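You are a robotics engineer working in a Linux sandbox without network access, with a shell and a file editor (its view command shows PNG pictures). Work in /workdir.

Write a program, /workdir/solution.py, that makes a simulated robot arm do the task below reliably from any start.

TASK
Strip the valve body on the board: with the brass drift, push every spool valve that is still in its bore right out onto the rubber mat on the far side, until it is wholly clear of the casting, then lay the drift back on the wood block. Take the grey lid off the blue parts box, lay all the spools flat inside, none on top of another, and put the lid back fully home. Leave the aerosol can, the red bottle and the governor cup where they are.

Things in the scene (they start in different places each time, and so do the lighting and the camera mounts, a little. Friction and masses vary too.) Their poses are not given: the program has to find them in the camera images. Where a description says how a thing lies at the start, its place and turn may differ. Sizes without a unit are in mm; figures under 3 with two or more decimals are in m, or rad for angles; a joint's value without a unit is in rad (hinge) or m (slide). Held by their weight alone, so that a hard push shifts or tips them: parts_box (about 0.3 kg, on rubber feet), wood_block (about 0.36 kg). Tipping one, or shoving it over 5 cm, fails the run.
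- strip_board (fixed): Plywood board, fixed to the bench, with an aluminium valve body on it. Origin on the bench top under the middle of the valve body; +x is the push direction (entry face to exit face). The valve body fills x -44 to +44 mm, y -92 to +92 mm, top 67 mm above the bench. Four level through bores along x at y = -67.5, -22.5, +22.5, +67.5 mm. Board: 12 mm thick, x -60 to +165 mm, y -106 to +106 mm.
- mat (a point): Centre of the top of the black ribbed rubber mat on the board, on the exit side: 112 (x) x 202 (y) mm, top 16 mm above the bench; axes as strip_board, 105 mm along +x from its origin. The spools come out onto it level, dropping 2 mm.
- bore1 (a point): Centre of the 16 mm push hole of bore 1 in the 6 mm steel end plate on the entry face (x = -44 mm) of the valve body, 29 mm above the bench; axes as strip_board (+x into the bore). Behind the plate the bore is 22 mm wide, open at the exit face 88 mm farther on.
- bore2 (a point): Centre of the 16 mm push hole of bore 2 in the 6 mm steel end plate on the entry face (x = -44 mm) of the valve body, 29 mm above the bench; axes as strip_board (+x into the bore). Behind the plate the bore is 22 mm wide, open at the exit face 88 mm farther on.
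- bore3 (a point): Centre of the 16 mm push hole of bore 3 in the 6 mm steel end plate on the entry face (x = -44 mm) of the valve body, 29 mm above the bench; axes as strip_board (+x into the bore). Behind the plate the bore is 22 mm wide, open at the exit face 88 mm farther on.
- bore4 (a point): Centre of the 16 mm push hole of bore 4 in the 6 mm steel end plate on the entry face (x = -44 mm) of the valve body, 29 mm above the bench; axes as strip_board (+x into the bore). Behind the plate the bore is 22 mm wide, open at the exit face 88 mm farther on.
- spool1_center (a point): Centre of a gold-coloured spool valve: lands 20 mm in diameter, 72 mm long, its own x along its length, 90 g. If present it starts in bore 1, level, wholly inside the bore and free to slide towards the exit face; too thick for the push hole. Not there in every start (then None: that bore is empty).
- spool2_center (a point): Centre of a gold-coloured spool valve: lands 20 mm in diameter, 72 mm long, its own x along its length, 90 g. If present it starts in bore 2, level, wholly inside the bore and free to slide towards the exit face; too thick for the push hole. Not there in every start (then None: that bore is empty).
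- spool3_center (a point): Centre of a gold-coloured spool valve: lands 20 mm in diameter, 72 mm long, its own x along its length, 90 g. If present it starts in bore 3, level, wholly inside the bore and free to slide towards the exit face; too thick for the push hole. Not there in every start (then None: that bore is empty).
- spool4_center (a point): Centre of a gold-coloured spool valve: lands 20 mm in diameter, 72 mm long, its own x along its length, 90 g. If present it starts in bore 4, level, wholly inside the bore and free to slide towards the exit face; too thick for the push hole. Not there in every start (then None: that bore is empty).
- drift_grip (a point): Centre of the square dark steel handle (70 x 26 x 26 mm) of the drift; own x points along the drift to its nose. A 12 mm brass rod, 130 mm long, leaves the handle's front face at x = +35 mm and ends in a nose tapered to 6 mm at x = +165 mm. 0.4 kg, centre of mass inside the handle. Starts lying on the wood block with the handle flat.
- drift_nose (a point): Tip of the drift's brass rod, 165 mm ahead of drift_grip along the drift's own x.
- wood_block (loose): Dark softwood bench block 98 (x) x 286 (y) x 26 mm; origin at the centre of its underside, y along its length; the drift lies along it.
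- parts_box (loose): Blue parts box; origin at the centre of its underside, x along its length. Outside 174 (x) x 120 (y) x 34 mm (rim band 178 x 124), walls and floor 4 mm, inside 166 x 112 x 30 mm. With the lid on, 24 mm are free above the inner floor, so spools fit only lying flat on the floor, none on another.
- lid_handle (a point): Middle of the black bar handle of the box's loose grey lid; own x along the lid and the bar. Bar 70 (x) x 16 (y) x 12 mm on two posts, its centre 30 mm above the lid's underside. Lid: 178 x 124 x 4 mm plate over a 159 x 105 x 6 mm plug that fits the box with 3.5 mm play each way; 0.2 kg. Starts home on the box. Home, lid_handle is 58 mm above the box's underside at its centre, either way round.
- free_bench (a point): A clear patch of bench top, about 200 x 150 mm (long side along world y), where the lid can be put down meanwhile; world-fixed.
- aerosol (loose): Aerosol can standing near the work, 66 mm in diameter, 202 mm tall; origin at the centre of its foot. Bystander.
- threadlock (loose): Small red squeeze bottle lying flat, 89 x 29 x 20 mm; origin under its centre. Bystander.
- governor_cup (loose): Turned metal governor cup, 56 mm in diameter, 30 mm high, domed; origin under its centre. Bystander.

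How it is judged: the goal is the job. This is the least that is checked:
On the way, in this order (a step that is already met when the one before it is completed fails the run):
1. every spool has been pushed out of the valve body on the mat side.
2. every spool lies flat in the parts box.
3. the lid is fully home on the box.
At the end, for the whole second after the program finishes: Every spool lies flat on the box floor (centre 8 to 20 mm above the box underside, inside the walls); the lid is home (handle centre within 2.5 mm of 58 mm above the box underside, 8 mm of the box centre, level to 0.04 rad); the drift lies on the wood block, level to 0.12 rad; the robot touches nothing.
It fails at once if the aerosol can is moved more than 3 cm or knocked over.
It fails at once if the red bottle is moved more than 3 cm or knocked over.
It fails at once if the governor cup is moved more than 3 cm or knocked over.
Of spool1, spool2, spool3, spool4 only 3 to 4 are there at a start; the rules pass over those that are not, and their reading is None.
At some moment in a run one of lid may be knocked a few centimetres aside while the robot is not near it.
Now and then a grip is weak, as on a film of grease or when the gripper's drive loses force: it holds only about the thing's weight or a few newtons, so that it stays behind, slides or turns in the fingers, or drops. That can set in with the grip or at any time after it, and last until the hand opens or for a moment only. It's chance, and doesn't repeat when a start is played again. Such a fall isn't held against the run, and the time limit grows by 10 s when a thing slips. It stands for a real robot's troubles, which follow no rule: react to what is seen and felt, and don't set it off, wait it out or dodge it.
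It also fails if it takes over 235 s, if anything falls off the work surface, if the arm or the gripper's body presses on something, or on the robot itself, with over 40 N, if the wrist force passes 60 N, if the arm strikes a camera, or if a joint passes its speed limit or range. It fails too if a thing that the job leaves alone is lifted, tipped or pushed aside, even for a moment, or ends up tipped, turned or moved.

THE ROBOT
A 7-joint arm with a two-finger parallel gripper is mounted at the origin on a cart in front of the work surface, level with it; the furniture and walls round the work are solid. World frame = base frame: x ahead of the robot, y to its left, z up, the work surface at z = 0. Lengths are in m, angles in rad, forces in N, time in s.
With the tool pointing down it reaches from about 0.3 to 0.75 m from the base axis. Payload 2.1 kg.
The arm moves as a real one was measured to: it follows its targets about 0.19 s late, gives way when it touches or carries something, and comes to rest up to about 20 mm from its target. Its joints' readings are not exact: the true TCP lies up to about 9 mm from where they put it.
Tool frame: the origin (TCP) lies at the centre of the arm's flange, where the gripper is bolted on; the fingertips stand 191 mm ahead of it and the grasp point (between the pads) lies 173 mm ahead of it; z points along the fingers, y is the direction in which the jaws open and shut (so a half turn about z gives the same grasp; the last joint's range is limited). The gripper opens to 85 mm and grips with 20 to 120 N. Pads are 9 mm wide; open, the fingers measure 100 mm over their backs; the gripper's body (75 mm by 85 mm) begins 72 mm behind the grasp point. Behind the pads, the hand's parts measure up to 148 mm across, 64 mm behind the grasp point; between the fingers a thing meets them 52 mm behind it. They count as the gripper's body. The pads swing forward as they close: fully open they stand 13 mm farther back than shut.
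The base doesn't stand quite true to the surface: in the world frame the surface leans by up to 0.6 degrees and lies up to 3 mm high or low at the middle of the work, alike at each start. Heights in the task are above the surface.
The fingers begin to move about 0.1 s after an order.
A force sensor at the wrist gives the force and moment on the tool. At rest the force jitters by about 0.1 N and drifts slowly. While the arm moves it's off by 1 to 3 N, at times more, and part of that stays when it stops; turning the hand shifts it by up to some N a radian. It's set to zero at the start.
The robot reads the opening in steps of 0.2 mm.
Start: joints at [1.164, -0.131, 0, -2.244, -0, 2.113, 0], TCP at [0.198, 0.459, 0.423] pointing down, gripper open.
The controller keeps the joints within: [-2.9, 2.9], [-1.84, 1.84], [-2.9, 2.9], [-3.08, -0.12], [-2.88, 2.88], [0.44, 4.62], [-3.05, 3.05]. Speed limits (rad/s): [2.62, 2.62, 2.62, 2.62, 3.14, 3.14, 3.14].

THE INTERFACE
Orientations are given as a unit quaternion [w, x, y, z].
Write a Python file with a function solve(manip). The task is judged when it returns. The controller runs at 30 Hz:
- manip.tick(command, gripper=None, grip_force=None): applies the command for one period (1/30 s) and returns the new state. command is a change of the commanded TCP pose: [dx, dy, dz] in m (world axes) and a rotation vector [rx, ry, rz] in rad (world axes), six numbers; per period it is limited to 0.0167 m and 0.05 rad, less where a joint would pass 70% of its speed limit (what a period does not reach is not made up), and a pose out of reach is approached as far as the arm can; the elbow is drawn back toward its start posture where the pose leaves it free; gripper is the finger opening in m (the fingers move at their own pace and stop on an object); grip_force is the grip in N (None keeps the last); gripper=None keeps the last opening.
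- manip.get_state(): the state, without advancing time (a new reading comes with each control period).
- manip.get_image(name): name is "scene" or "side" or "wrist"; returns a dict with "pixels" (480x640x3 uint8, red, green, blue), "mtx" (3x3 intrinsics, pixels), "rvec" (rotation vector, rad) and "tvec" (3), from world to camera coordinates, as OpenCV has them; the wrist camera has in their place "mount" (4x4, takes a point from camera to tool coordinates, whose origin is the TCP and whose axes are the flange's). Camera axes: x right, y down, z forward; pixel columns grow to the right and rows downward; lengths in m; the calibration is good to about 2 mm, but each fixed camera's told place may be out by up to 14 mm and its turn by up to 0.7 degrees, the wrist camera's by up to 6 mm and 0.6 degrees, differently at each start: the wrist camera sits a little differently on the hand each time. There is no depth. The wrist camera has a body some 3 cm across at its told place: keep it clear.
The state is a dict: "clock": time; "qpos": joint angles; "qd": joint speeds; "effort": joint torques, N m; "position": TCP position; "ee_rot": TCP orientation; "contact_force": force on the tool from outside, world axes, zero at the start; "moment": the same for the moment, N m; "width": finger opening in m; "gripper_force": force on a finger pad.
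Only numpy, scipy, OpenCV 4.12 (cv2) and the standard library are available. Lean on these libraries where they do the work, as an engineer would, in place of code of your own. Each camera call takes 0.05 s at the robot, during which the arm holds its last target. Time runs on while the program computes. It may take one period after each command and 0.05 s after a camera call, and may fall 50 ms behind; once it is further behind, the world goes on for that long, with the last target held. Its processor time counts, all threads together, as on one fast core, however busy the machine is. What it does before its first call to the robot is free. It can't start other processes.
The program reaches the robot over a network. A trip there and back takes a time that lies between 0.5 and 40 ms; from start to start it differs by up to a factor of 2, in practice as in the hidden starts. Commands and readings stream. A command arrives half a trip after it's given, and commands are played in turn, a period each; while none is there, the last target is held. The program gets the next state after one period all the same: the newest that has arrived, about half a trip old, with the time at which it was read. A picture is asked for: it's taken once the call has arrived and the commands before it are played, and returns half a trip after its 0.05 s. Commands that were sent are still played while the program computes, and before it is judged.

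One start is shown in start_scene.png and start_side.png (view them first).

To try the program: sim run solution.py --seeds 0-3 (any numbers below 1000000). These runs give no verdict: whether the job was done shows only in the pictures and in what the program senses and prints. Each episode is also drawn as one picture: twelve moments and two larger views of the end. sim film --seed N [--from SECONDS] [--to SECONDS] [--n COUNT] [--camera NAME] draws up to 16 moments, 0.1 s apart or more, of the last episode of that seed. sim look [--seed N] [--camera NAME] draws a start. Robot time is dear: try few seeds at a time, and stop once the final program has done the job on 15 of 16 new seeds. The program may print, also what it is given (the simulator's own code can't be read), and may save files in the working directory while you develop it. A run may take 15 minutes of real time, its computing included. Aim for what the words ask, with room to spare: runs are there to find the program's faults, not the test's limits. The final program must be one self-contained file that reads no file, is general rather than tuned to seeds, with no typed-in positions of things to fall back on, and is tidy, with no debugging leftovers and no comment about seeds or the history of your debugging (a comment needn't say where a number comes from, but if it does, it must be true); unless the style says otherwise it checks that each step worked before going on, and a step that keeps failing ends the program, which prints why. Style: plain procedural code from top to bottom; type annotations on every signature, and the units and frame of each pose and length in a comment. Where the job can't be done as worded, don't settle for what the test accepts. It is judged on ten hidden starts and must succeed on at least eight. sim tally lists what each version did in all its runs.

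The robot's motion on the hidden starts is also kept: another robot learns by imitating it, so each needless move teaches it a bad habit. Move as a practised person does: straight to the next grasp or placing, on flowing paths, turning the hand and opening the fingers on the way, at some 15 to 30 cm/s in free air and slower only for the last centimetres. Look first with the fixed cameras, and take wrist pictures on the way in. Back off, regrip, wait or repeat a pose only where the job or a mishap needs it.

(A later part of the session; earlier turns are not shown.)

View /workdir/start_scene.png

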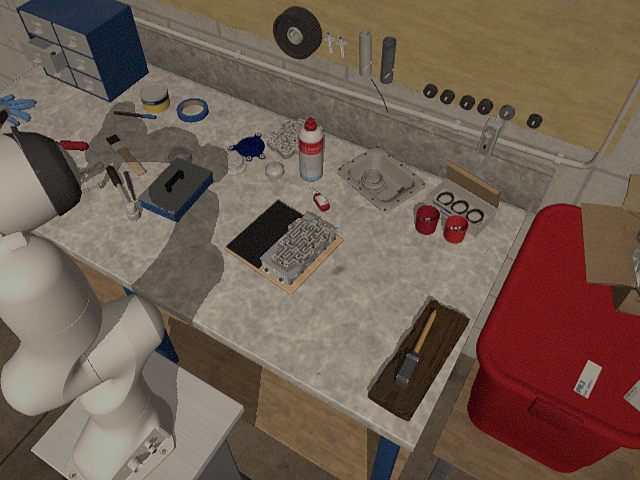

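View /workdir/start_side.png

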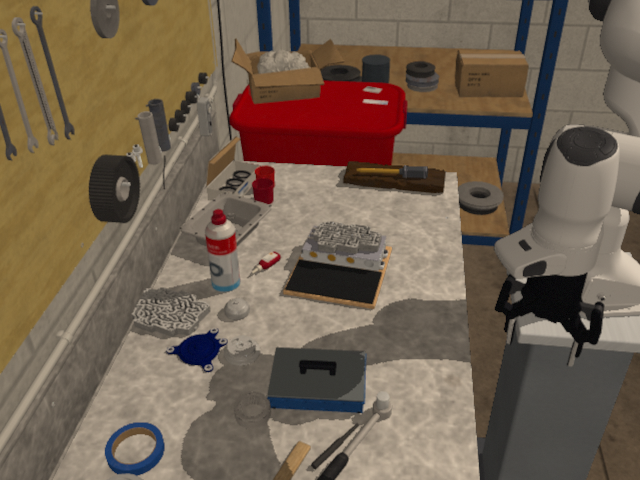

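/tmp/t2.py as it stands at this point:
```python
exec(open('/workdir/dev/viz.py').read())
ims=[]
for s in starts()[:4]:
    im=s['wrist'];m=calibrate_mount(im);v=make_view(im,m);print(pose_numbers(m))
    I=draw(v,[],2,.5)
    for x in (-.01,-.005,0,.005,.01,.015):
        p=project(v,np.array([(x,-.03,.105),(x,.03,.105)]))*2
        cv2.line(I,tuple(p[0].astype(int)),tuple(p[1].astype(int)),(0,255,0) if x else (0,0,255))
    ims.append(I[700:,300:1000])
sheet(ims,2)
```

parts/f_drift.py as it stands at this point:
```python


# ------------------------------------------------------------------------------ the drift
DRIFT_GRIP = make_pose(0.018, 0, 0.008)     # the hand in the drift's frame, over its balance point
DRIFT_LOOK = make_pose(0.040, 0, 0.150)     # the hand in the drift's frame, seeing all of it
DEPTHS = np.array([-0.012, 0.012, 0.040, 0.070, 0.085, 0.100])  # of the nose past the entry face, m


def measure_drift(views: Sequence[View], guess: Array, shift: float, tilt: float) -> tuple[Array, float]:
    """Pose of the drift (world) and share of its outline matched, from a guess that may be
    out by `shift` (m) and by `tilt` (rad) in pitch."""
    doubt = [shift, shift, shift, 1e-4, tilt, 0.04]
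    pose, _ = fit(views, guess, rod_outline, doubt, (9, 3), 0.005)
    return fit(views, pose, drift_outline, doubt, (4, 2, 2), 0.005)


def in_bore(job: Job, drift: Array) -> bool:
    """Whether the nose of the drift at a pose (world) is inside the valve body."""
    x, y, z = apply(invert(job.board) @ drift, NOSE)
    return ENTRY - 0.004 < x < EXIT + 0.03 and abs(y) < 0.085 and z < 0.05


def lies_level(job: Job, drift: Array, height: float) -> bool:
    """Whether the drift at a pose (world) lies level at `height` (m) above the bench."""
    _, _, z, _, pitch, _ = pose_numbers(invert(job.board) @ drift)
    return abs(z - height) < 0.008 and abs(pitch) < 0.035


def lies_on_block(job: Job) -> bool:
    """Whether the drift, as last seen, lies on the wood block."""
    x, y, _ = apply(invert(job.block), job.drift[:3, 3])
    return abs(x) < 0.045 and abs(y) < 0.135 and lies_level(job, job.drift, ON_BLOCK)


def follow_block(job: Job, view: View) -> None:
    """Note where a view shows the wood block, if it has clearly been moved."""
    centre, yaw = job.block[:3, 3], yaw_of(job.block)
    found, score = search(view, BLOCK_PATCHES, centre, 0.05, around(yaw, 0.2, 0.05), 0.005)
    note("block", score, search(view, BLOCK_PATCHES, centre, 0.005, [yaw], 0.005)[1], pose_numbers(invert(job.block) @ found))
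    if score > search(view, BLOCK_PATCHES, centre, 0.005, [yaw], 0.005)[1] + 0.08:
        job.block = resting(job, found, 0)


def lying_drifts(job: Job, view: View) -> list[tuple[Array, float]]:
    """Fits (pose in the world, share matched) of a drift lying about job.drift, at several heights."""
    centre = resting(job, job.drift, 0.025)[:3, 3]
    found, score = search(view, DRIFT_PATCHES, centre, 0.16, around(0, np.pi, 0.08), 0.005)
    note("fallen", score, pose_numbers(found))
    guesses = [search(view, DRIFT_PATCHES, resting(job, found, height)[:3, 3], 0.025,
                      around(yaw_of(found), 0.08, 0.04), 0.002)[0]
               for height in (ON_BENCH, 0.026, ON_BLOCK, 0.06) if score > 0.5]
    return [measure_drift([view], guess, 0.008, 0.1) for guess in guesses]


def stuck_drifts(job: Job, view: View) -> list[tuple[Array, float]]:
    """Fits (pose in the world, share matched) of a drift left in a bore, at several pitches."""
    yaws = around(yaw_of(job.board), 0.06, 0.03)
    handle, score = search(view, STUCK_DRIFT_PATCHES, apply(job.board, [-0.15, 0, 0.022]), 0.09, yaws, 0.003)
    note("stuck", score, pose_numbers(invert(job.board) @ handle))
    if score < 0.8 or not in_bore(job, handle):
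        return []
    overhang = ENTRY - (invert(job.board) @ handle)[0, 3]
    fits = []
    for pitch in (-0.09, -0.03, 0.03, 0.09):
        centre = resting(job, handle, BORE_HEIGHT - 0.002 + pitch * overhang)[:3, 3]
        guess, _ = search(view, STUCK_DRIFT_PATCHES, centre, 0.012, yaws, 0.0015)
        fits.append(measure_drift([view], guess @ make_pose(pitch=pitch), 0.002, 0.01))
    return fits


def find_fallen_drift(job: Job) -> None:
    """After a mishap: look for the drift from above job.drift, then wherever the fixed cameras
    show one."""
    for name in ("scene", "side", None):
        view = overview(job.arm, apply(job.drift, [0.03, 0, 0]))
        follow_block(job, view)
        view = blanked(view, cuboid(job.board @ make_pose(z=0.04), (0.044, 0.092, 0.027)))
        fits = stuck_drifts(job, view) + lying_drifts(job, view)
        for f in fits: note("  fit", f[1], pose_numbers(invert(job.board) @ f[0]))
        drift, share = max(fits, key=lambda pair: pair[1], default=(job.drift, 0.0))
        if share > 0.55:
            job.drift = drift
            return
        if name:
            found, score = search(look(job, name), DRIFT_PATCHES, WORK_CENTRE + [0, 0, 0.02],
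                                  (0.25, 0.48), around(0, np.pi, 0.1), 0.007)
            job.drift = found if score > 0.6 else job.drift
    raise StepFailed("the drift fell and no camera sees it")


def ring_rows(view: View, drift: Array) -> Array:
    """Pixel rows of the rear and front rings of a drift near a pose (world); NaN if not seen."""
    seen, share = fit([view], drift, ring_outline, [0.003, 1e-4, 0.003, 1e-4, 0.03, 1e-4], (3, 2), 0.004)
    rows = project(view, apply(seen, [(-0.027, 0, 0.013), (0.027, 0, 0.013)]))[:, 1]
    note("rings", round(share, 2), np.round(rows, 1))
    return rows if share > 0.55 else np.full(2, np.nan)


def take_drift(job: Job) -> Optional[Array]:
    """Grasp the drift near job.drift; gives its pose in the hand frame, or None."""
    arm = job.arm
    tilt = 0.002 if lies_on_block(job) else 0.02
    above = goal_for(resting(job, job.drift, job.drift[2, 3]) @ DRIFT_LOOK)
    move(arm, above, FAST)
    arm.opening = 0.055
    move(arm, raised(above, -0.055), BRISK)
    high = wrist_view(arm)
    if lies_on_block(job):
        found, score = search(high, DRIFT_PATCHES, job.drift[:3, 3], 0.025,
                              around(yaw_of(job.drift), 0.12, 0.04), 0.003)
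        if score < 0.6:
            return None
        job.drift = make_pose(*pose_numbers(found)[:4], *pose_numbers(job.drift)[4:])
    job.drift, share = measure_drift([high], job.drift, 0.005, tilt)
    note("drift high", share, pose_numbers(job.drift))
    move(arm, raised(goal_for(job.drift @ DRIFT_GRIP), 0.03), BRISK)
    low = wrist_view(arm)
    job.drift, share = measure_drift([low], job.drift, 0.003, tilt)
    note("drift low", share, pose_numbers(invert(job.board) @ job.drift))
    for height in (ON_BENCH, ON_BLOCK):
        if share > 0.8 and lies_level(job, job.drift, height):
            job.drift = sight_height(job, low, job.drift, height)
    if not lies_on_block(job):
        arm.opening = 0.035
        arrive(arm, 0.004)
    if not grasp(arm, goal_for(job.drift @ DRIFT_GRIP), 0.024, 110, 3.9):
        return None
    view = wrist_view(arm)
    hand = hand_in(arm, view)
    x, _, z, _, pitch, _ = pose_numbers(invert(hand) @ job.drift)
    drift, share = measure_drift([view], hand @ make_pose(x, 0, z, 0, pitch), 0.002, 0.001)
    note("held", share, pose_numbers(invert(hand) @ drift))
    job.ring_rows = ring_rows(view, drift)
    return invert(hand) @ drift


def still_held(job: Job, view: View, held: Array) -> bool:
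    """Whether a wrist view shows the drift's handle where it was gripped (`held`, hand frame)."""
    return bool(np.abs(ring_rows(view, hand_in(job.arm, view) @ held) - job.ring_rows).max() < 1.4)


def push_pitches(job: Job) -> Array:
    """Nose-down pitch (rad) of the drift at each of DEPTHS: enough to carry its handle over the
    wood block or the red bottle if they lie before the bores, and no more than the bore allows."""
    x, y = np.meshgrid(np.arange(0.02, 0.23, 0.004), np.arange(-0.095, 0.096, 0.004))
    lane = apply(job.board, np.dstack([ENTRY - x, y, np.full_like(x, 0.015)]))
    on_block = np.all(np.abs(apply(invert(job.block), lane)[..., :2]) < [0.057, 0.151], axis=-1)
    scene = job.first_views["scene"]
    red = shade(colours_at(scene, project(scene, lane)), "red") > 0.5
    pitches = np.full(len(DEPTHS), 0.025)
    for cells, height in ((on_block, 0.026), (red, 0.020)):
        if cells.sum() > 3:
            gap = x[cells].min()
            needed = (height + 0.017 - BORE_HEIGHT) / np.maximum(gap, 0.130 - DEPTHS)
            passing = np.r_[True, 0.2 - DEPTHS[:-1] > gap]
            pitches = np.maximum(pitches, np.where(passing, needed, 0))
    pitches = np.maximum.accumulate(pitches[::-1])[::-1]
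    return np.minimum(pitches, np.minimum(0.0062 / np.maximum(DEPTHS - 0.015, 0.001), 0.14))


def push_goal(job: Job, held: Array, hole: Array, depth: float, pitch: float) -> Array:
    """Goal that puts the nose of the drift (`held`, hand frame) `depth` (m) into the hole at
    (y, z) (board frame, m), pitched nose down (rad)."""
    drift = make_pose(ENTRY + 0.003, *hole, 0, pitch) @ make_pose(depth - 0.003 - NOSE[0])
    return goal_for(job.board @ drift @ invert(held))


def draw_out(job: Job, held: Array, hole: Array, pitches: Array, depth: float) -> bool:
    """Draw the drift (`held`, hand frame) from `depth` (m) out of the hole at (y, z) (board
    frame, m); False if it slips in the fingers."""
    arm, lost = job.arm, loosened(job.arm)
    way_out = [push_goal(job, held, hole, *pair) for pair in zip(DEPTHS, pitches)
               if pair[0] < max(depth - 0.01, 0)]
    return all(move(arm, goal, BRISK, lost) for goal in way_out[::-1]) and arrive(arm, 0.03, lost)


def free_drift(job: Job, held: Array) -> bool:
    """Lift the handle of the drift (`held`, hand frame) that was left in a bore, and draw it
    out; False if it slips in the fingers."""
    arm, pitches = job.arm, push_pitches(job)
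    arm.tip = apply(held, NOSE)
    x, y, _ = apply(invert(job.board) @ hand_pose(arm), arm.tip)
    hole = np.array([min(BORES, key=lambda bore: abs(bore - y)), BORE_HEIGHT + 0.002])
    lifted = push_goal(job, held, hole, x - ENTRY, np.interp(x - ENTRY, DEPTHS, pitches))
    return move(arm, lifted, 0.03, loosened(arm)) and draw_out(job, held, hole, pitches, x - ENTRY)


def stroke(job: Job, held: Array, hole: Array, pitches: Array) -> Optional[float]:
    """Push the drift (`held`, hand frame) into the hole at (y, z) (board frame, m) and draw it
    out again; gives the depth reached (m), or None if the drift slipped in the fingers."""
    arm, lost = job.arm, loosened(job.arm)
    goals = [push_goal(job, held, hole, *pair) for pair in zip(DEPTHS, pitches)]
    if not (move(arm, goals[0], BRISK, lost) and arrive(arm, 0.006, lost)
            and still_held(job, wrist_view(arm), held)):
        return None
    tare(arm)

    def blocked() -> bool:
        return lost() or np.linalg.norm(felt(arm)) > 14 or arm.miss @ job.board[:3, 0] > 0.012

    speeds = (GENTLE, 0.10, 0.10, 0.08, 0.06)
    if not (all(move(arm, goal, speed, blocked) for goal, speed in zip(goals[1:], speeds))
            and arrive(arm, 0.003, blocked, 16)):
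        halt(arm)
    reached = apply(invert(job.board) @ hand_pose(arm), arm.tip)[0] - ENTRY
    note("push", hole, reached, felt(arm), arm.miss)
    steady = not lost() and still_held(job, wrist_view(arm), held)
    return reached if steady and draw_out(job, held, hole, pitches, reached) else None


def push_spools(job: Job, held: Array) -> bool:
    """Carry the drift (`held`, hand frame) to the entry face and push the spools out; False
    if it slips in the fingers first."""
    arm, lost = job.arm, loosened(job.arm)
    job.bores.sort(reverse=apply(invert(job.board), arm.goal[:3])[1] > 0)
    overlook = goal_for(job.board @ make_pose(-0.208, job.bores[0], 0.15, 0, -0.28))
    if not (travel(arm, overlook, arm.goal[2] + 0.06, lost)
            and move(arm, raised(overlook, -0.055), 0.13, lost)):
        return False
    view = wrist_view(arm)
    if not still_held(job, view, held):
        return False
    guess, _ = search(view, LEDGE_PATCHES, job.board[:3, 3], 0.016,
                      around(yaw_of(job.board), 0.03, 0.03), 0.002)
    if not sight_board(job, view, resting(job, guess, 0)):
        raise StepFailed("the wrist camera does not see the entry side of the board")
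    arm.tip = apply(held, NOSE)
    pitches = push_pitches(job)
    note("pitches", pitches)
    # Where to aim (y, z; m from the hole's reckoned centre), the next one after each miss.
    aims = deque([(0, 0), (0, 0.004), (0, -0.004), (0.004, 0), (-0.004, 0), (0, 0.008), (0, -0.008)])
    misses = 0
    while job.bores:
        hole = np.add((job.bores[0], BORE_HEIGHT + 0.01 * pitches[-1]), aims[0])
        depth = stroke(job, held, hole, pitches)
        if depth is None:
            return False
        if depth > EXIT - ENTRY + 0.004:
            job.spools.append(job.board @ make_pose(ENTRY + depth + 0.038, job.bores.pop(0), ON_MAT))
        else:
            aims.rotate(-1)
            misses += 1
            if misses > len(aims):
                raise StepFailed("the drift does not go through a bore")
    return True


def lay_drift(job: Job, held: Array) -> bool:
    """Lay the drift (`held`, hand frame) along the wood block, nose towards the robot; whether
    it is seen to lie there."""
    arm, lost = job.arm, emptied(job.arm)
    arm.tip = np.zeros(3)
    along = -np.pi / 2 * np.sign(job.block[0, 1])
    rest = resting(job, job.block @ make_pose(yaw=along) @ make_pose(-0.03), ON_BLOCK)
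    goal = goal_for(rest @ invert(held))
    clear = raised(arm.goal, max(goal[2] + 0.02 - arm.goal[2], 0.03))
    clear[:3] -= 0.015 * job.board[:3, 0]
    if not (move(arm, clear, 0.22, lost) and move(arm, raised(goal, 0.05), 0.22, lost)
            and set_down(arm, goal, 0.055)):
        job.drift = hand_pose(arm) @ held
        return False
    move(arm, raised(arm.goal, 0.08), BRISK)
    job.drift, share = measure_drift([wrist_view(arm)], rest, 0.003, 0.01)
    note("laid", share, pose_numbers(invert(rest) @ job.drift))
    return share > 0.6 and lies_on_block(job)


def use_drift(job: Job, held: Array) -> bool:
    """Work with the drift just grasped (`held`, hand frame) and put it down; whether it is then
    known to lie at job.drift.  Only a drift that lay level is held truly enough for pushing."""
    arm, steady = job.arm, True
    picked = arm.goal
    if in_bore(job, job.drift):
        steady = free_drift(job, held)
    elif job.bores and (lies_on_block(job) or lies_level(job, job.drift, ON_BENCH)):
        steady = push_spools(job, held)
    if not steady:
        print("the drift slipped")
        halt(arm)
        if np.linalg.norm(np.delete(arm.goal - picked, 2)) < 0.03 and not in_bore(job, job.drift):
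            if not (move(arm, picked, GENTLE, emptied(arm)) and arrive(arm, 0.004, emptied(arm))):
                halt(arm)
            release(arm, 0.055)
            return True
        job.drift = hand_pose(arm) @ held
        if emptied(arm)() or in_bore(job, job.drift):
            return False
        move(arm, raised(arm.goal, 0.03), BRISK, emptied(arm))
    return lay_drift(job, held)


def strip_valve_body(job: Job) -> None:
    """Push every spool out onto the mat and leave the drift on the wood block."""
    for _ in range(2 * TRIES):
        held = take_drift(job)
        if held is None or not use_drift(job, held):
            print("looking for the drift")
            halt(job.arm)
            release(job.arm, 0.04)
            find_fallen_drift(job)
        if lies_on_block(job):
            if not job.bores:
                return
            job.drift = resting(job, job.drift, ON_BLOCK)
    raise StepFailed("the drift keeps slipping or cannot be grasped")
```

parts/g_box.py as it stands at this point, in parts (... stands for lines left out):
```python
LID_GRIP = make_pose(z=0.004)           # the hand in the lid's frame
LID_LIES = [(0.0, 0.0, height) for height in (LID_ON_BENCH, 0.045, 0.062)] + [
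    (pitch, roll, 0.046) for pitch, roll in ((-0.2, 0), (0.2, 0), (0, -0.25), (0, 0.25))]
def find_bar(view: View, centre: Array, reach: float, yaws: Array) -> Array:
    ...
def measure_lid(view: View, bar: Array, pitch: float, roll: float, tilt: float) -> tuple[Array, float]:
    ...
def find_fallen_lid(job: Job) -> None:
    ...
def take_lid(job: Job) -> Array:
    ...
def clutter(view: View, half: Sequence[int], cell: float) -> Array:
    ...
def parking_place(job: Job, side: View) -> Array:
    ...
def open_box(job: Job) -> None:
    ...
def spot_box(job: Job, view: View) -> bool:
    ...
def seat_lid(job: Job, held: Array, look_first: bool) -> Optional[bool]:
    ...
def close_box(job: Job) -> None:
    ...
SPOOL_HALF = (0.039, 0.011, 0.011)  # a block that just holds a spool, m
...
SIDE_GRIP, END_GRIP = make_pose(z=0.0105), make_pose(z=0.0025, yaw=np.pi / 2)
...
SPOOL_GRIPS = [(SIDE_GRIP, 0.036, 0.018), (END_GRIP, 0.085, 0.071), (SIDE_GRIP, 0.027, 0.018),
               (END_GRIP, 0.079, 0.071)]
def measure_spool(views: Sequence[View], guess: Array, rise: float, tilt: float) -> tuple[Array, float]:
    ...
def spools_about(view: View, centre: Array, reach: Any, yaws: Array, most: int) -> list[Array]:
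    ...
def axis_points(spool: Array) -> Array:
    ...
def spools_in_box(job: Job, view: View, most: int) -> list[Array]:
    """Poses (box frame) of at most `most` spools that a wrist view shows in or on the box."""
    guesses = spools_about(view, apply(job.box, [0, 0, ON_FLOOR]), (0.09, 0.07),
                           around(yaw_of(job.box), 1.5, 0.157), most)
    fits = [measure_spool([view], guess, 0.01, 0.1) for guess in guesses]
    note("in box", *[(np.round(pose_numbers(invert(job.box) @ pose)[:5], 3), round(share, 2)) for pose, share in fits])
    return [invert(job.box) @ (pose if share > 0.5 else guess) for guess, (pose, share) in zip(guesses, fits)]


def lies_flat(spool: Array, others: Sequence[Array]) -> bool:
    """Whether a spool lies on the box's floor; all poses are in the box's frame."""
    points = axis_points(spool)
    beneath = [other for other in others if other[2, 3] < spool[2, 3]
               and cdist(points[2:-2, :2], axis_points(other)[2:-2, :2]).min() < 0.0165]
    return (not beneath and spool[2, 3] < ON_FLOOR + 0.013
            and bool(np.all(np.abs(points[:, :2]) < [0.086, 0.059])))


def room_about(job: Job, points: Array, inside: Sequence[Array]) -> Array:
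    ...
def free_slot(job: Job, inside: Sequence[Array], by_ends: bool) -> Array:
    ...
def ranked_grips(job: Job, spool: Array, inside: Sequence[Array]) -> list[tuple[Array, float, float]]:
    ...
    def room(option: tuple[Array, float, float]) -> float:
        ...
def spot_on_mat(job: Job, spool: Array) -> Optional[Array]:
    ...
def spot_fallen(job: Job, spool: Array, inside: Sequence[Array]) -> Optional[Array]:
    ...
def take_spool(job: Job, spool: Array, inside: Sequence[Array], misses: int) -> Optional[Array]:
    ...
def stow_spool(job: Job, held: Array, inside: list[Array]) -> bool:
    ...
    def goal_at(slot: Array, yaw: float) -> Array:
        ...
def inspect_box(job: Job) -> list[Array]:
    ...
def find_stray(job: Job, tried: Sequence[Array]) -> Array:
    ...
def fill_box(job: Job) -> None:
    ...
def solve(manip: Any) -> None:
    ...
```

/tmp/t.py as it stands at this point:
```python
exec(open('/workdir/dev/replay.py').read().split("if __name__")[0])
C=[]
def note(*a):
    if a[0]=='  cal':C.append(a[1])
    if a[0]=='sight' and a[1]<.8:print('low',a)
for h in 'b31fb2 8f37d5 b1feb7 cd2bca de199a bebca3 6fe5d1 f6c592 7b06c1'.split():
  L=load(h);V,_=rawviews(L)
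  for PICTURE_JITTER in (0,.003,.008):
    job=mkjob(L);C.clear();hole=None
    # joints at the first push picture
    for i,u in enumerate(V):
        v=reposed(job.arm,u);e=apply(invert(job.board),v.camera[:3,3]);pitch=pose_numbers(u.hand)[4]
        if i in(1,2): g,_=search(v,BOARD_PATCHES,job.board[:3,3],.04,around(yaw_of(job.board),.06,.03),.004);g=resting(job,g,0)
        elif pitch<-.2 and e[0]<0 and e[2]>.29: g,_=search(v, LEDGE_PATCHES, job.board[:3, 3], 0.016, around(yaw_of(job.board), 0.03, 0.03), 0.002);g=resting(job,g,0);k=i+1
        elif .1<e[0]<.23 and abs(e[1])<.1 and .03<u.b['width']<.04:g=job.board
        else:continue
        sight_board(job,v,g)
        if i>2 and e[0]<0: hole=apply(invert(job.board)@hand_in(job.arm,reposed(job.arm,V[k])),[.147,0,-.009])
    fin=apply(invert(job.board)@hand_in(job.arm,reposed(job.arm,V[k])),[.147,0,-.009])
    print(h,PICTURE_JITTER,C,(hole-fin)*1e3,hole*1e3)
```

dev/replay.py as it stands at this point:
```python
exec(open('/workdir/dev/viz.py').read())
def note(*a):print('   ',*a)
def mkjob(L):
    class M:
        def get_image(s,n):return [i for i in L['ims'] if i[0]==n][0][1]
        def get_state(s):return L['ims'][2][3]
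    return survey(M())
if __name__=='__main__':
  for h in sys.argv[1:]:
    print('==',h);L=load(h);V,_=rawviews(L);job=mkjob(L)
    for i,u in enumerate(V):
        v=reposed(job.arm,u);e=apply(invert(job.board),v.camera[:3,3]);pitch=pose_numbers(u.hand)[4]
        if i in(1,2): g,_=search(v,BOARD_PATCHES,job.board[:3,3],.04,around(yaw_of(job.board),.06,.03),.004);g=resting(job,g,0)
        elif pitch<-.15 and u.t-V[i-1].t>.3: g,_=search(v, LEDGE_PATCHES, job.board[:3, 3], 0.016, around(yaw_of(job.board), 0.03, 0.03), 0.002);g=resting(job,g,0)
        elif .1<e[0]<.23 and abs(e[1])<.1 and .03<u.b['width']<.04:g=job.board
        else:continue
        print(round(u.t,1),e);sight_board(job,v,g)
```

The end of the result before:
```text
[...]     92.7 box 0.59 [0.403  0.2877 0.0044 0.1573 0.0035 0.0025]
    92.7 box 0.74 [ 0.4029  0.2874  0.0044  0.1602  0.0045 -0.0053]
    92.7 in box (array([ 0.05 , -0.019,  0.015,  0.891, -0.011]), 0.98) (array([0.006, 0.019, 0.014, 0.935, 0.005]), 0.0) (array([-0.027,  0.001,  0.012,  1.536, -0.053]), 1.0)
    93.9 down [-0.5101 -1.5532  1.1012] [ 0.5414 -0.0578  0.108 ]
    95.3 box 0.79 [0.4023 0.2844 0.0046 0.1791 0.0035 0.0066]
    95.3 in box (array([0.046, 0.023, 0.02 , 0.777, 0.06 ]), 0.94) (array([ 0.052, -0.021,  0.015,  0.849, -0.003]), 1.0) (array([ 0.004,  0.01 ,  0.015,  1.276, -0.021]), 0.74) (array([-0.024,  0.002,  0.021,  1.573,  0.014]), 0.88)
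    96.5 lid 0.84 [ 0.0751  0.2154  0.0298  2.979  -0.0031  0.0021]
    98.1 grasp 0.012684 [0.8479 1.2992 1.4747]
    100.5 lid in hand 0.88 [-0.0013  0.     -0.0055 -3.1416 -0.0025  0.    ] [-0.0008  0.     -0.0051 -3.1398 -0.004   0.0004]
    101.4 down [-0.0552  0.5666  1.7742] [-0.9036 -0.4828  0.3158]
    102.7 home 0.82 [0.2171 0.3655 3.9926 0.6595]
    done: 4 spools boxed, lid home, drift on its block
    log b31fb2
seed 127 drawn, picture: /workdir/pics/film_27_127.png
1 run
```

```bash
cd /workdir; export OPENBLAS_NUM_THREADS=1; sim tally | tail -2; cat > /tmp/t.py <<'E'
exec(open('/workdir/dev/viz.py').read())
L=load('b31fb2');V=wviews(L)
sheet([draw(min(V,key=lambda v:abs(v.t-t)),[],1) for t in (16,17.7,21.6,52,75.4,77,82.2,86.7,88.8,92.7,95.3,102.7)],4)
curves(L,8,15)
E
python3 /tmp/t.py
```

View /workdir/pics/m.png

View /workdir/pics/m2.png

```text
version 15, dev/run.py: 1 runs, on seeds 127; peak wrist force 13 N, highest fall 19 mm, largest shift of a thing to be left alone 0 mm
The program as it stands hasn't run.
```

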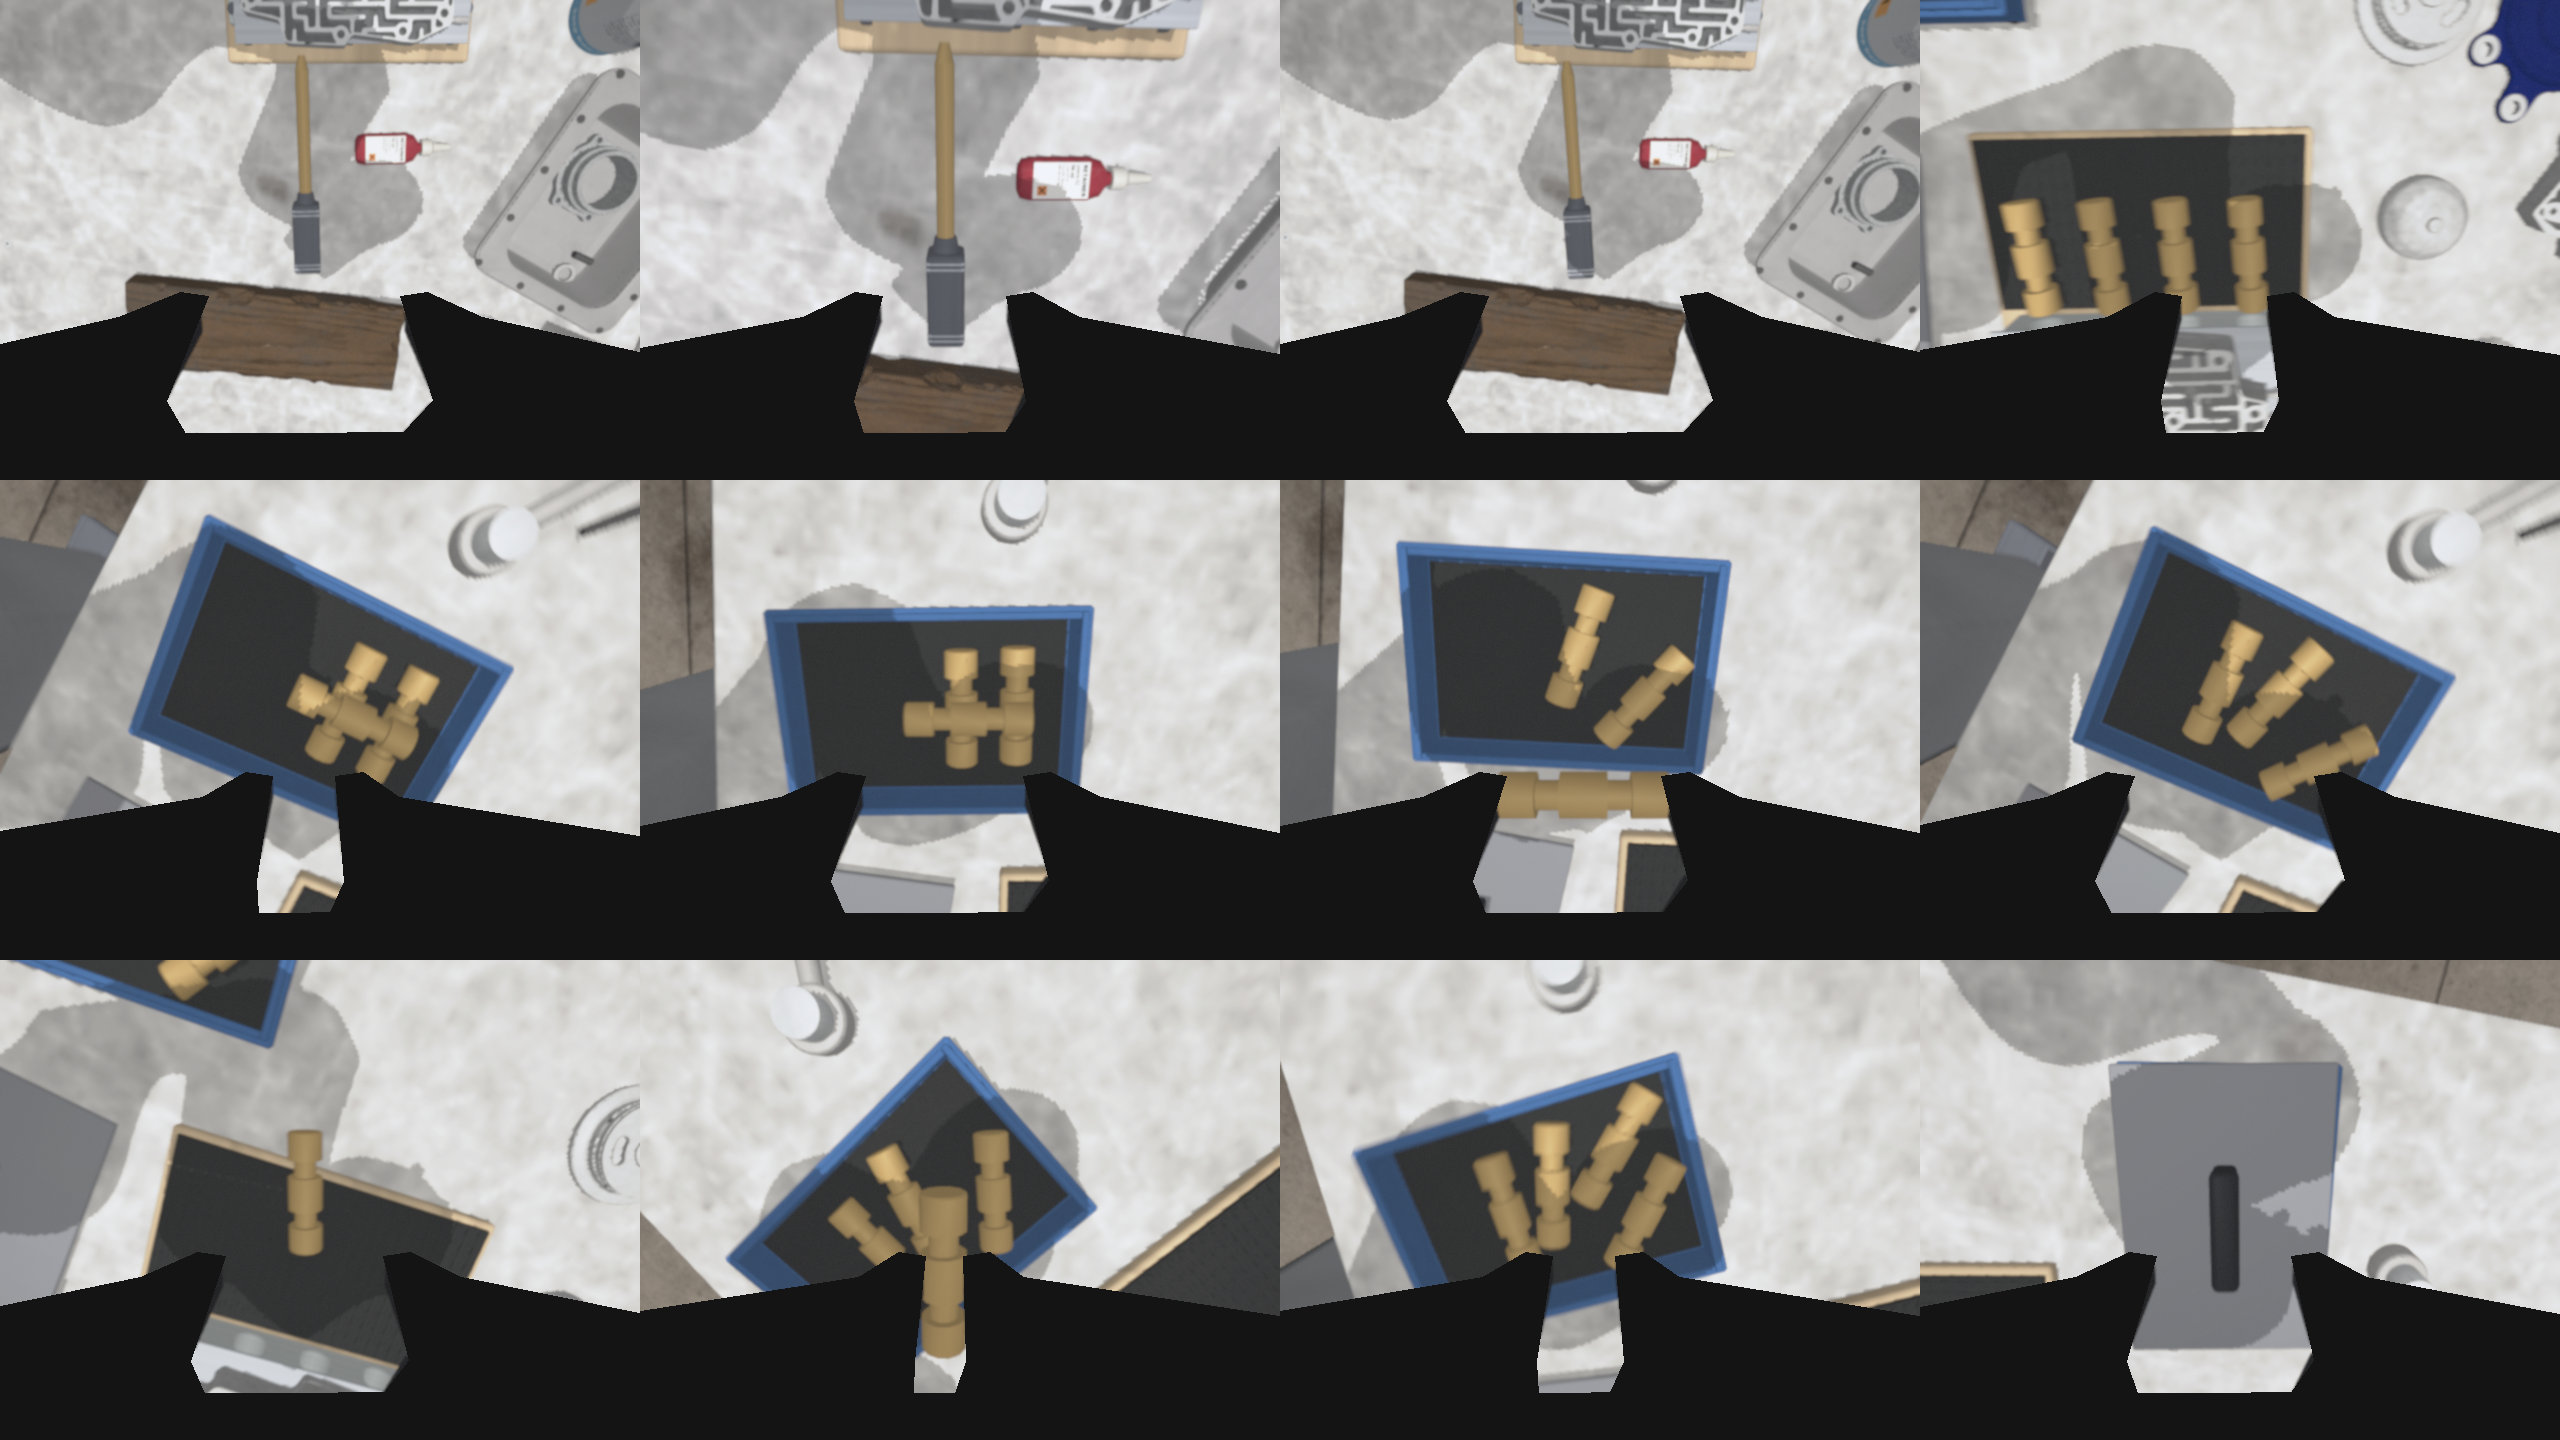

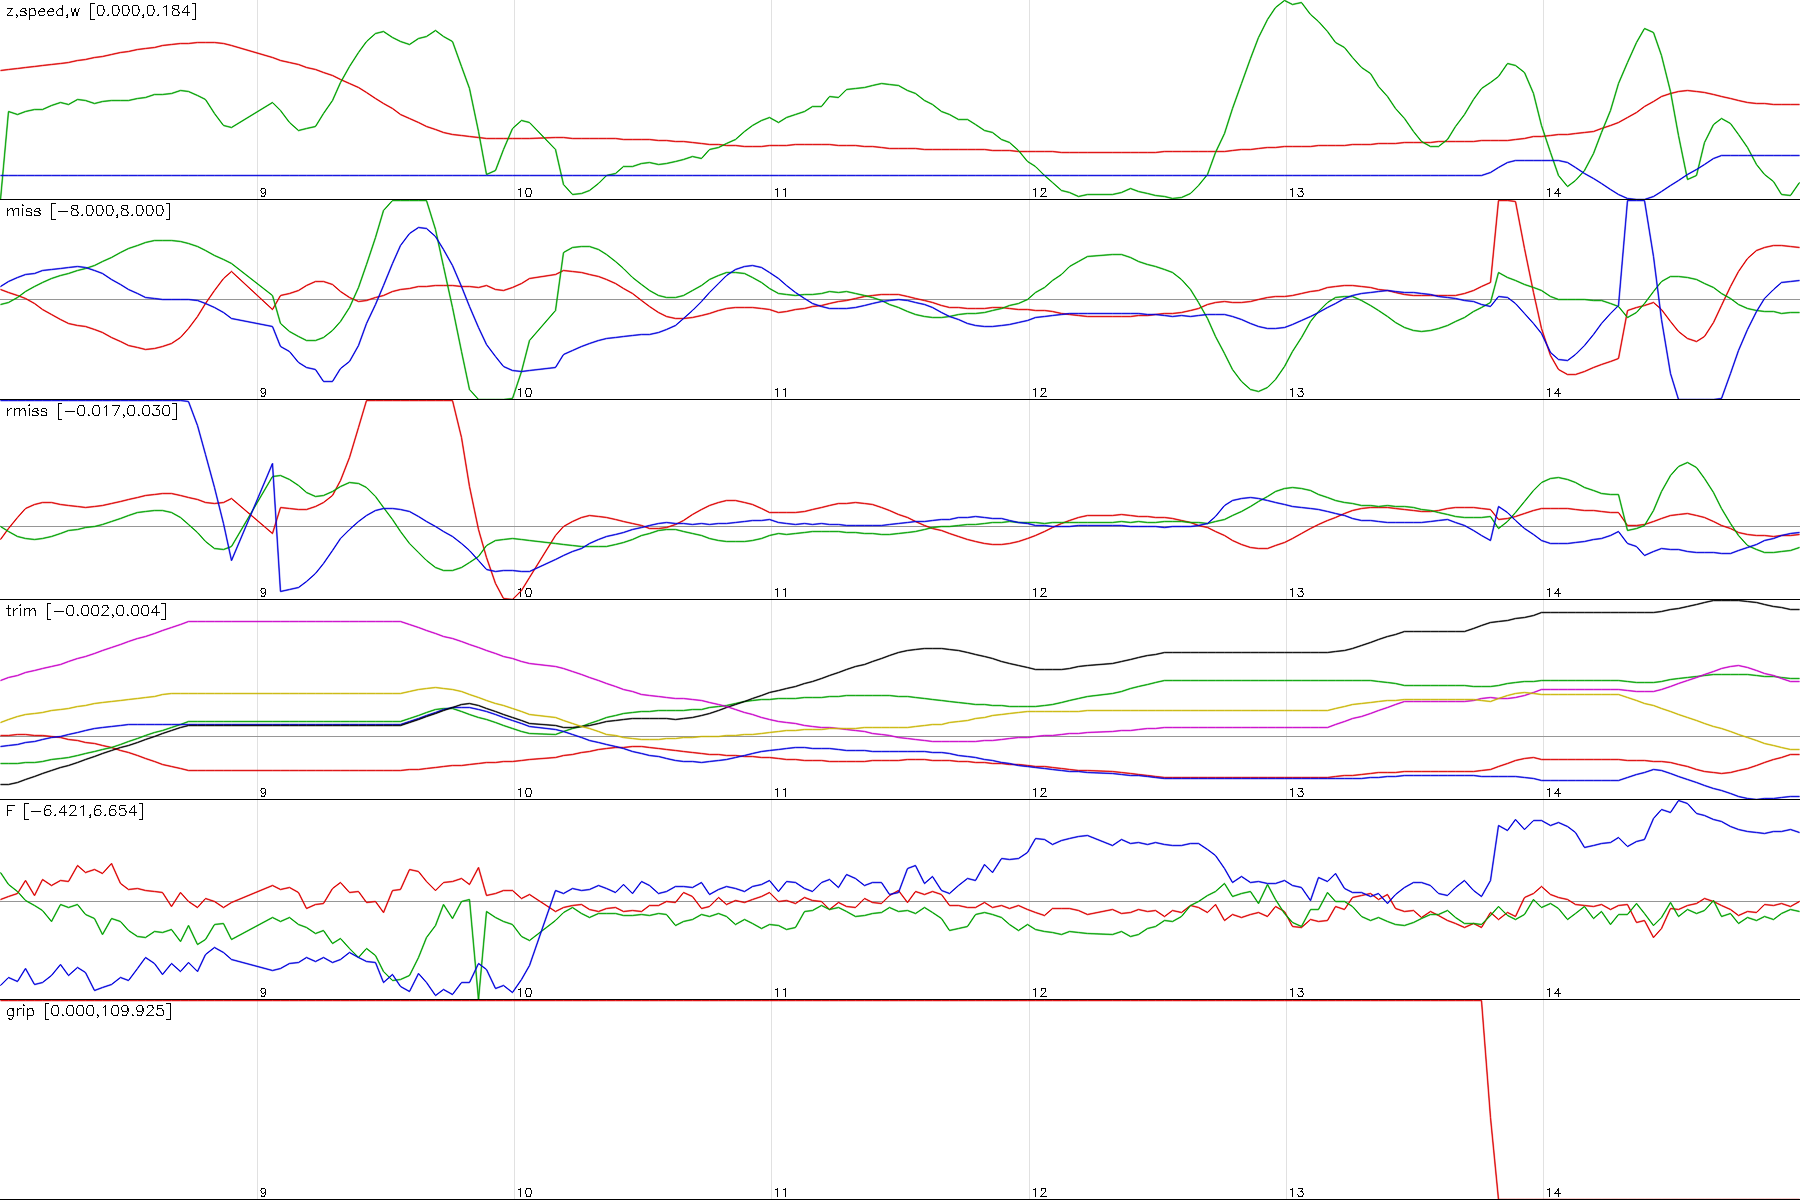

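```bash
cd /workdir; export OPENBLAS_NUM_THREADS=1; python3 - <<'E'
exec(open('dev/ed.py').read())
ed('f_drift.py',('def lying_drifts','def ring_rows'),'''def lying_drifts(job: Job, view: View) -> list[Guess]:
    """Guesses, at several heights, at a drift that a view shows lying about job.drift."""
    centre = resting(job, job.drift, 0.025)[:3, 3]
    found, score = search(view, DRIFT_PATCHES, centre, 0.16, around(0, np.pi, 0.08), 0.005)
    note("fallen", score, pose_numbers(found))
    if score < 0.5:
        return []
    found, _ = search(view, DRIFT_PATCHES, found[:3, 3], 0.015, around(yaw_of(found), 0.08, 0.02), 0.002)
    lies = ((ON_BENCH, 0.0), (ON_BLOCK, 0.0), (0.02, -0.15), (0.033, 0.18), (0.06, 0.0))
    return [(along_sight(view, found, height - 0.025) @ make_pose(pitch=pitch), 0.005, 0.05)
            for height, pitch in lies]


def stuck_drifts(job: Job, view: View) -> list[Guess]:
    """Guesses, at several pitches, at a drift that a view shows left in a bore."""
    yaws = around(yaw_of(job.board), 0.06, 0.03)
    handle, score = search(view, STUCK_DRIFT_PATCHES, apply(job.board, [-0.15, 0, 0.022]), 0.09, yaws, 0.003)
    note("stuck", score, pose_numbers(invert(job.board) @ handle))
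    if score < 0.8 or not in_bore(job, handle):
        return []
    handle, _ = search(view, STUCK_DRIFT_PATCHES, handle[:3, 3], 0.009, yaws, 0.0015)
    overhang = ENTRY - (invert(job.board) @ handle)[0, 3]
    return [(along_sight(view, handle, 0.005 + pitch * overhang) @ make_pose(pitch=pitch), 0.002, 0.01)
            for pitch in (-0.09, -0.03, 0.03, 0.09)]


def find_fallen_drift(job: Job) -> None:
    """After a mishap: look for the drift from above job.drift, then wherever the fixed cameras
    show one.  A second view on the way down gives its height."""
    arm, casting = job.arm, cuboid(job.board @ make_pose(z=0.04), (0.044, 0.092, 0.027))

    def likeliest(views: Sequence[View], guesses: Sequence[Guess]) -> tuple[Array, float]:
        fits = [measure_drift(views, *guess) for guess in guesses]
        for f in fits: note("  fit", f[1], pose_numbers(invert(job.board) @ f[0]))
        return max(fits, key=lambda pair: pair[1], default=(job.drift, 0.0))

    for name in ("scene", "side", None):
        view = blanked(overview(arm, apply(job.drift, [0.03, 0, 0])), casting)
        follow_block(job, view)
        guesses = stuck_drifts(job, view) + lying_drifts(job, view)
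        drift, share = likeliest([view], guesses)
        if share > 0.55:
            move(arm, goal_for(resting(job, drift, 0.025) @ DRIFT_LOOK), FAST)
            arrive(arm, 0.01)
            job.drift, _ = likeliest([view, blanked(wrist_view(arm), casting)], guesses)
            return
        if name:
            found, score = search(look(job, name), DRIFT_PATCHES, WORK_CENTRE + [0, 0, 0.02],
                                  (0.25, 0.48), around(0, np.pi, 0.1), 0.007)
            job.drift = found if score > 0.6 else job.drift
    raise StepFailed("the drift fell and no camera sees it")


''',
'''past the entry face, m
''','''past the entry face, m
Guess = tuple[Array, float, float]          # a pose (world), and how far out it may be (m, rad of pitch)
''',
'''    misses = 0
    while job.bores:
''','''    first = np.array([job.bores[0], BORE_HEIGHT + 0.012])
    if not move(arm, push_goal(job, held, first, DEPTHS[0] - 0.008, pitches[0]), BRISK, lost):
        return False
    move(arm, push_goal(job, held, first - [0, 0.011], DEPTHS[0], pitches[0]), GENTLE)
    misses = 0
    while job.bores:
''')
ed('g_box.py',('    fits = [measure_spool([view], guess, 0.01','def lies_flat'),'''    spools = []
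    for guess in guesses:
        spool, share = measure_spool([view], guess, 0.01, 0.1)
        if share < 0.5:
            above, _ = search(view, SPOOL_PATCHES, along_sight(view, guess, 0.02)[:3, 3], 0.018,
                              around(yaw_of(guess), 0.08, 0.04), 0.0015)
            spool, share = measure_spool([view], above, 0.01, 0.1)
            spool = spool if share > 0.6 else guess
        note("in box", round(share, 2), pose_numbers(invert(job.box) @ spool))
        spools.append(invert(job.box) @ spool)
    return spools


''')
E
cat > /tmp/t.py <<'E'
exec(open('/workdir/dev/replay.py').read().split("if __name__")[0])
move=arrive=lambda *a:True
for h,t1,t2 in (('b31fb2',16,17.3),('b31fb2',21.6,23),('bebca3',9.8,11.3),('092a4d',13.3,14.9)):
    L=load(h);V=wviews(L);job=mkjob(L);print(h)
    job.board=make_pose(*[n for n in L['notes'] if n[0]=='  cal'][-1][3])
    a,b=[min(V,key=lambda v:abs(v.t-t)) for t in (t1,t2)]
    overview=lambda *x:a;wrist_view=lambda *x:b
    job.drift=a.hand@make_pose(-.03)
    find_fallen_drift(job);print('->',pose_numbers(invert(job.board)@job.drift))
    exec(compile(src,'sol','exec'));move=arrive=lambda *a:True
L=load('b31fb2');V=wviews(L);job=mkjob(L);job.box=make_pose(.4022,.2868,.004,.1604)
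for t in (75.4,77):spools_in_box(job,min(V,key=lambda v:abs(v.t-t)),4)
E
python3 /tmp/t.py
```

```text
    bores [0.79 0.73 1.03 0.89]
b31fb2
    block 0.7777160406112671 0.6761341094970703 [-0.0079  0.0306  0.     -0.05    0.      0.    ]
    stuck 1.4546945095062256 [-0.2194  0.0391  0.0224  0.03    0.0051  0.002 ]
    fallen 0.959189236164093 [ 0.5961 -0.1938  0.0264  1.7384  0.      0.    ]
      fit 0.7796610169491526 [-0.2167  0.039   0.028   0.0187 -0.1141  0.0015]
      fit 0.7542372881355932 [-0.2184  0.0378  0.035   0.0256  0.0675  0.0019]
      fit 0.8050847457627118 [-0.2166  0.0389  0.0275  0.0198 -0.1269  0.0019]
      fit 0.8728813559322034 [-0.2165  0.0376  0.0405  0.0235  0.028   0.0019]
      fit 0.7033898305084746 [-0.2152  0.0393  0.0538  0.0115  0.1238  0.0008]
      fit 0.7076271186440678 [-0.2169  0.039   0.0272  0.0199 -0.0494  0.0019]
      fit 0.8432203389830508 [-0.2201  0.0385  0.0231  0.0247  0.0821  0.0022]
      fit 0.597457627118644 [-0.2167  0.0391  0.0226  0.0193 -0.116   0.002 ]
      fit 0.5635593220338984 [-0.2154  0.0373  0.0427  0.0292  0.0959  0.0029]
      fit 0.6186440677966102 [-0.2152  0.0374  0.0436  0.0282  0.1058  0.0029]
-> [-0.2201  0.0385  0.0231  0.0247  0.0821  0.0022]
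    bores [0.79 0.73 1.03 0.89]
b31fb2
    block 0.7761053442955017 0.6759670972824097 [-0.0079  0.0306  0.     -0.05    0.      0.    ]
    stuck 1.4235291481018066 [-0.2209  0.0485  0.0225  0.06    0.005   0.0021]
    fallen 0.9174752831459045 [ 0.589  -0.1962  0.0264  1.8184  0.      0.    ]
      fit 0.8813559322033898 [-0.2234  0.0482  0.0169  0.0809 -0.011   0.0022]
      fit 0.8305084745762712 [-0.2217  0.0467  0.0335  0.0917  0.1215  0.0029]
      fit 0.8983050847457628 [-0.2235  0.0484  0.0153  0.079  -0.0298  0.0024]
      fit 0.8050847457627118 [-0.2216  0.0475  0.0342  0.0881  0.1278  0.0035]
      fit 0.3474576271186441 [-0.216   0.0452  0.0586  0.0883  0.0731  0.0025]
      fit 0.8389830508474576 [-0.2237  0.0477  0.0147  0.0833 -0.0078  0.0022]
      fit 0.4636363636363636 [-0.2158  0.0465  0.0467  0.085   0.0031  0.0021]
      fit 0.8516949152542372 [-0.2238  0.0476  0.0144  0.084  -0.0116  0.002 ]
      fit 0.673728813559322 [-0.2225  0.0474  0.0258  0.0868  0.0939  0.0033]
      fit 0.6186440677966102 [-0.22    0.0464  0.0389  0.0956  0.19    0.004 ]
-> [-0.2238  0.0476  0.0144  0.084  -0.0116  0.002 ]
    bores [0.62 0.66 0.65 0.63]
bebca3
    block 0.895463228225708 0.8801102638244629 [ 0.0057  0.0096  0.     -0.      0.      0.    ]
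    stuck 0.8489018678665161 [-0.2152  0.0295  0.0223  0.06    0.0054 -0.0012]
    fallen 1.1550679206848145 [ 0.4811 -0.2172  0.0251  1.9784  0.      0.    ]
      fit 0.7966101694915254 [-0.2019  0.0311  0.0083  0.5175  0.0513  0.0014]
      fit 0.6779661016949152 [-0.2001  0.035   0.0399  0.5197 -0.0111  0.0014]
      fit 0.788135593220339 [-0.2022  0.0316  0.0078  0.5074  0.0484  0.0016]
      fit 0.9830508474576272 [-0.202   0.0334  0.0359  0.5065  0.1852 -0.001 ]
      fit 0.3898305084745763 [-0.2007  0.0343  0.0551  0.5079  0.075   0.0011]
      fit 0.597457627118644 [-0.2039  0.0309  0.0185  0.5099  0.0727  0.0012]
      fit 0.5677966101694916 [-0.1992  0.0344  0.0393  0.5112 -0.001   0.0015]
      fit 0.6228813559322034 [-0.2048  0.0303  0.0082  0.5107 -0.0197  0.0021]
      fit 0.885593220338983 [-0.2018  0.0329  0.0349  0.5041  0.1895 -0.0016]
      fit 0.9576271186440678 [-0.2018  0.0329  0.0351  0.5042  0.1859 -0.0003]
-> [-0.2018  0.0329  0.0351  0.5042  0.1859 -0.0003]
    bores [-0.04  0.78  0.84  0.93]
092a4d
    block 0.7789022922515869 0.7079170942306519 [ 0.0106 -0.0197  0.      0.      0.      0.    ]
    stuck 1.551872968673706 [-0.1396 -0.0224  0.022   0.06    0.0011  0.0014]
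    fallen 0.8339457511901855 [ 0.5476 -0.232   0.0245  1.4184  0.      0.    ]
      fit 0.85 [-0.1391 -0.0206  0.0164  0.0042 -0.0906  0.0009]
      fit 0.5125 [-0.139  -0.0209  0.0236  0.0054 -0.0282  0.0012]
      fit 0.7125 [-0.1388 -0.0204  0.0298  0.0018  0.0323  0.0014]
      fit 0.725 [-0.1386 -0.0205  0.0346  0.0032  0.0899  0.0016]
      fit 0.1956521739130435 [-0.1678 -0.0211  0.0121  0.0079  0.0088  0.0014]
      fit 0.1590909090909091 [-0.1598 -0.02    0.0366 -0.002   0.0225  0.0013]
      fit 0.2111111111111111 [-0.1621 -0.0209  0.0165  0.0061 -0.1172  0.    ]
      fit 0.20454545454545456 [-0.1588 -0.0208  0.0307  0.0061  0.1983  0.003 ]
      fit 0.12790697674418605 [-0.1536 -0.0201  0.0596  0.0045  0.0061  0.0013]
      fit 0.66875 [-0.1388 -0.0211  0.0195  0.0071 -0.0945  0.0007]
      fit 0.625 [-0.1392 -0.0212  0.0266  0.0093 -0.0248  0.001 ]
      fit 0.69375 [-0.1388 -0.0215  0.0308  0.0138  0.027   0.0017]
      fit 0.58125 [-0.1383 -0.0212  0.0372  0.0098  0.0884  0.0022]
      fit 0.17582417582417584 [-0.1678 -0.021   0.0125  0.0049  0.0049  0.0013]
      fit 0.15254237288135594 [-0.1594 -0.0216  0.0337  0.0117  0.046   0.0018]
      fit 0.16111111111111112 [-0.1649 -0.0212  0.0146  0.0065 -0.0995  0.    ]
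      fit 0.18181818181818182 [-0.1586 -0.0213  0.0311  0.0093  0.1952  0.0036]
      fit 0.09883720930232558 [-0.1511 -0.0216  0.0555  0.0039  0.0363  0.0016]
-> [-0.1388 -0.0215  0.0308  0.0138  0.027   0.0017]
    bores [0.79 0.73 1.03 0.89]
    in box 0.84 [ 0.0525  0.0028  0.0127 -1.5669 -0.0033 -0.    ]
    in box 0.86 [ 0.0172  0.0013  0.0162 -1.5704  0.0166  0.0001]
    in box 0.76 [ 0.0208  0.0007  0.0365  0.0016 -0.0066  0.0001]
    in box 0.94 [ 0.0514  0.0039  0.0165 -1.555   0.0012 -0.    ]
    in box 0.86 [ 0.0173  0.0022  0.016  -1.5632  0.0028  0.    ]
    in box 0.66 [0.0208 0.0033 0.0371 0.061  0.0229 0.0008]
```

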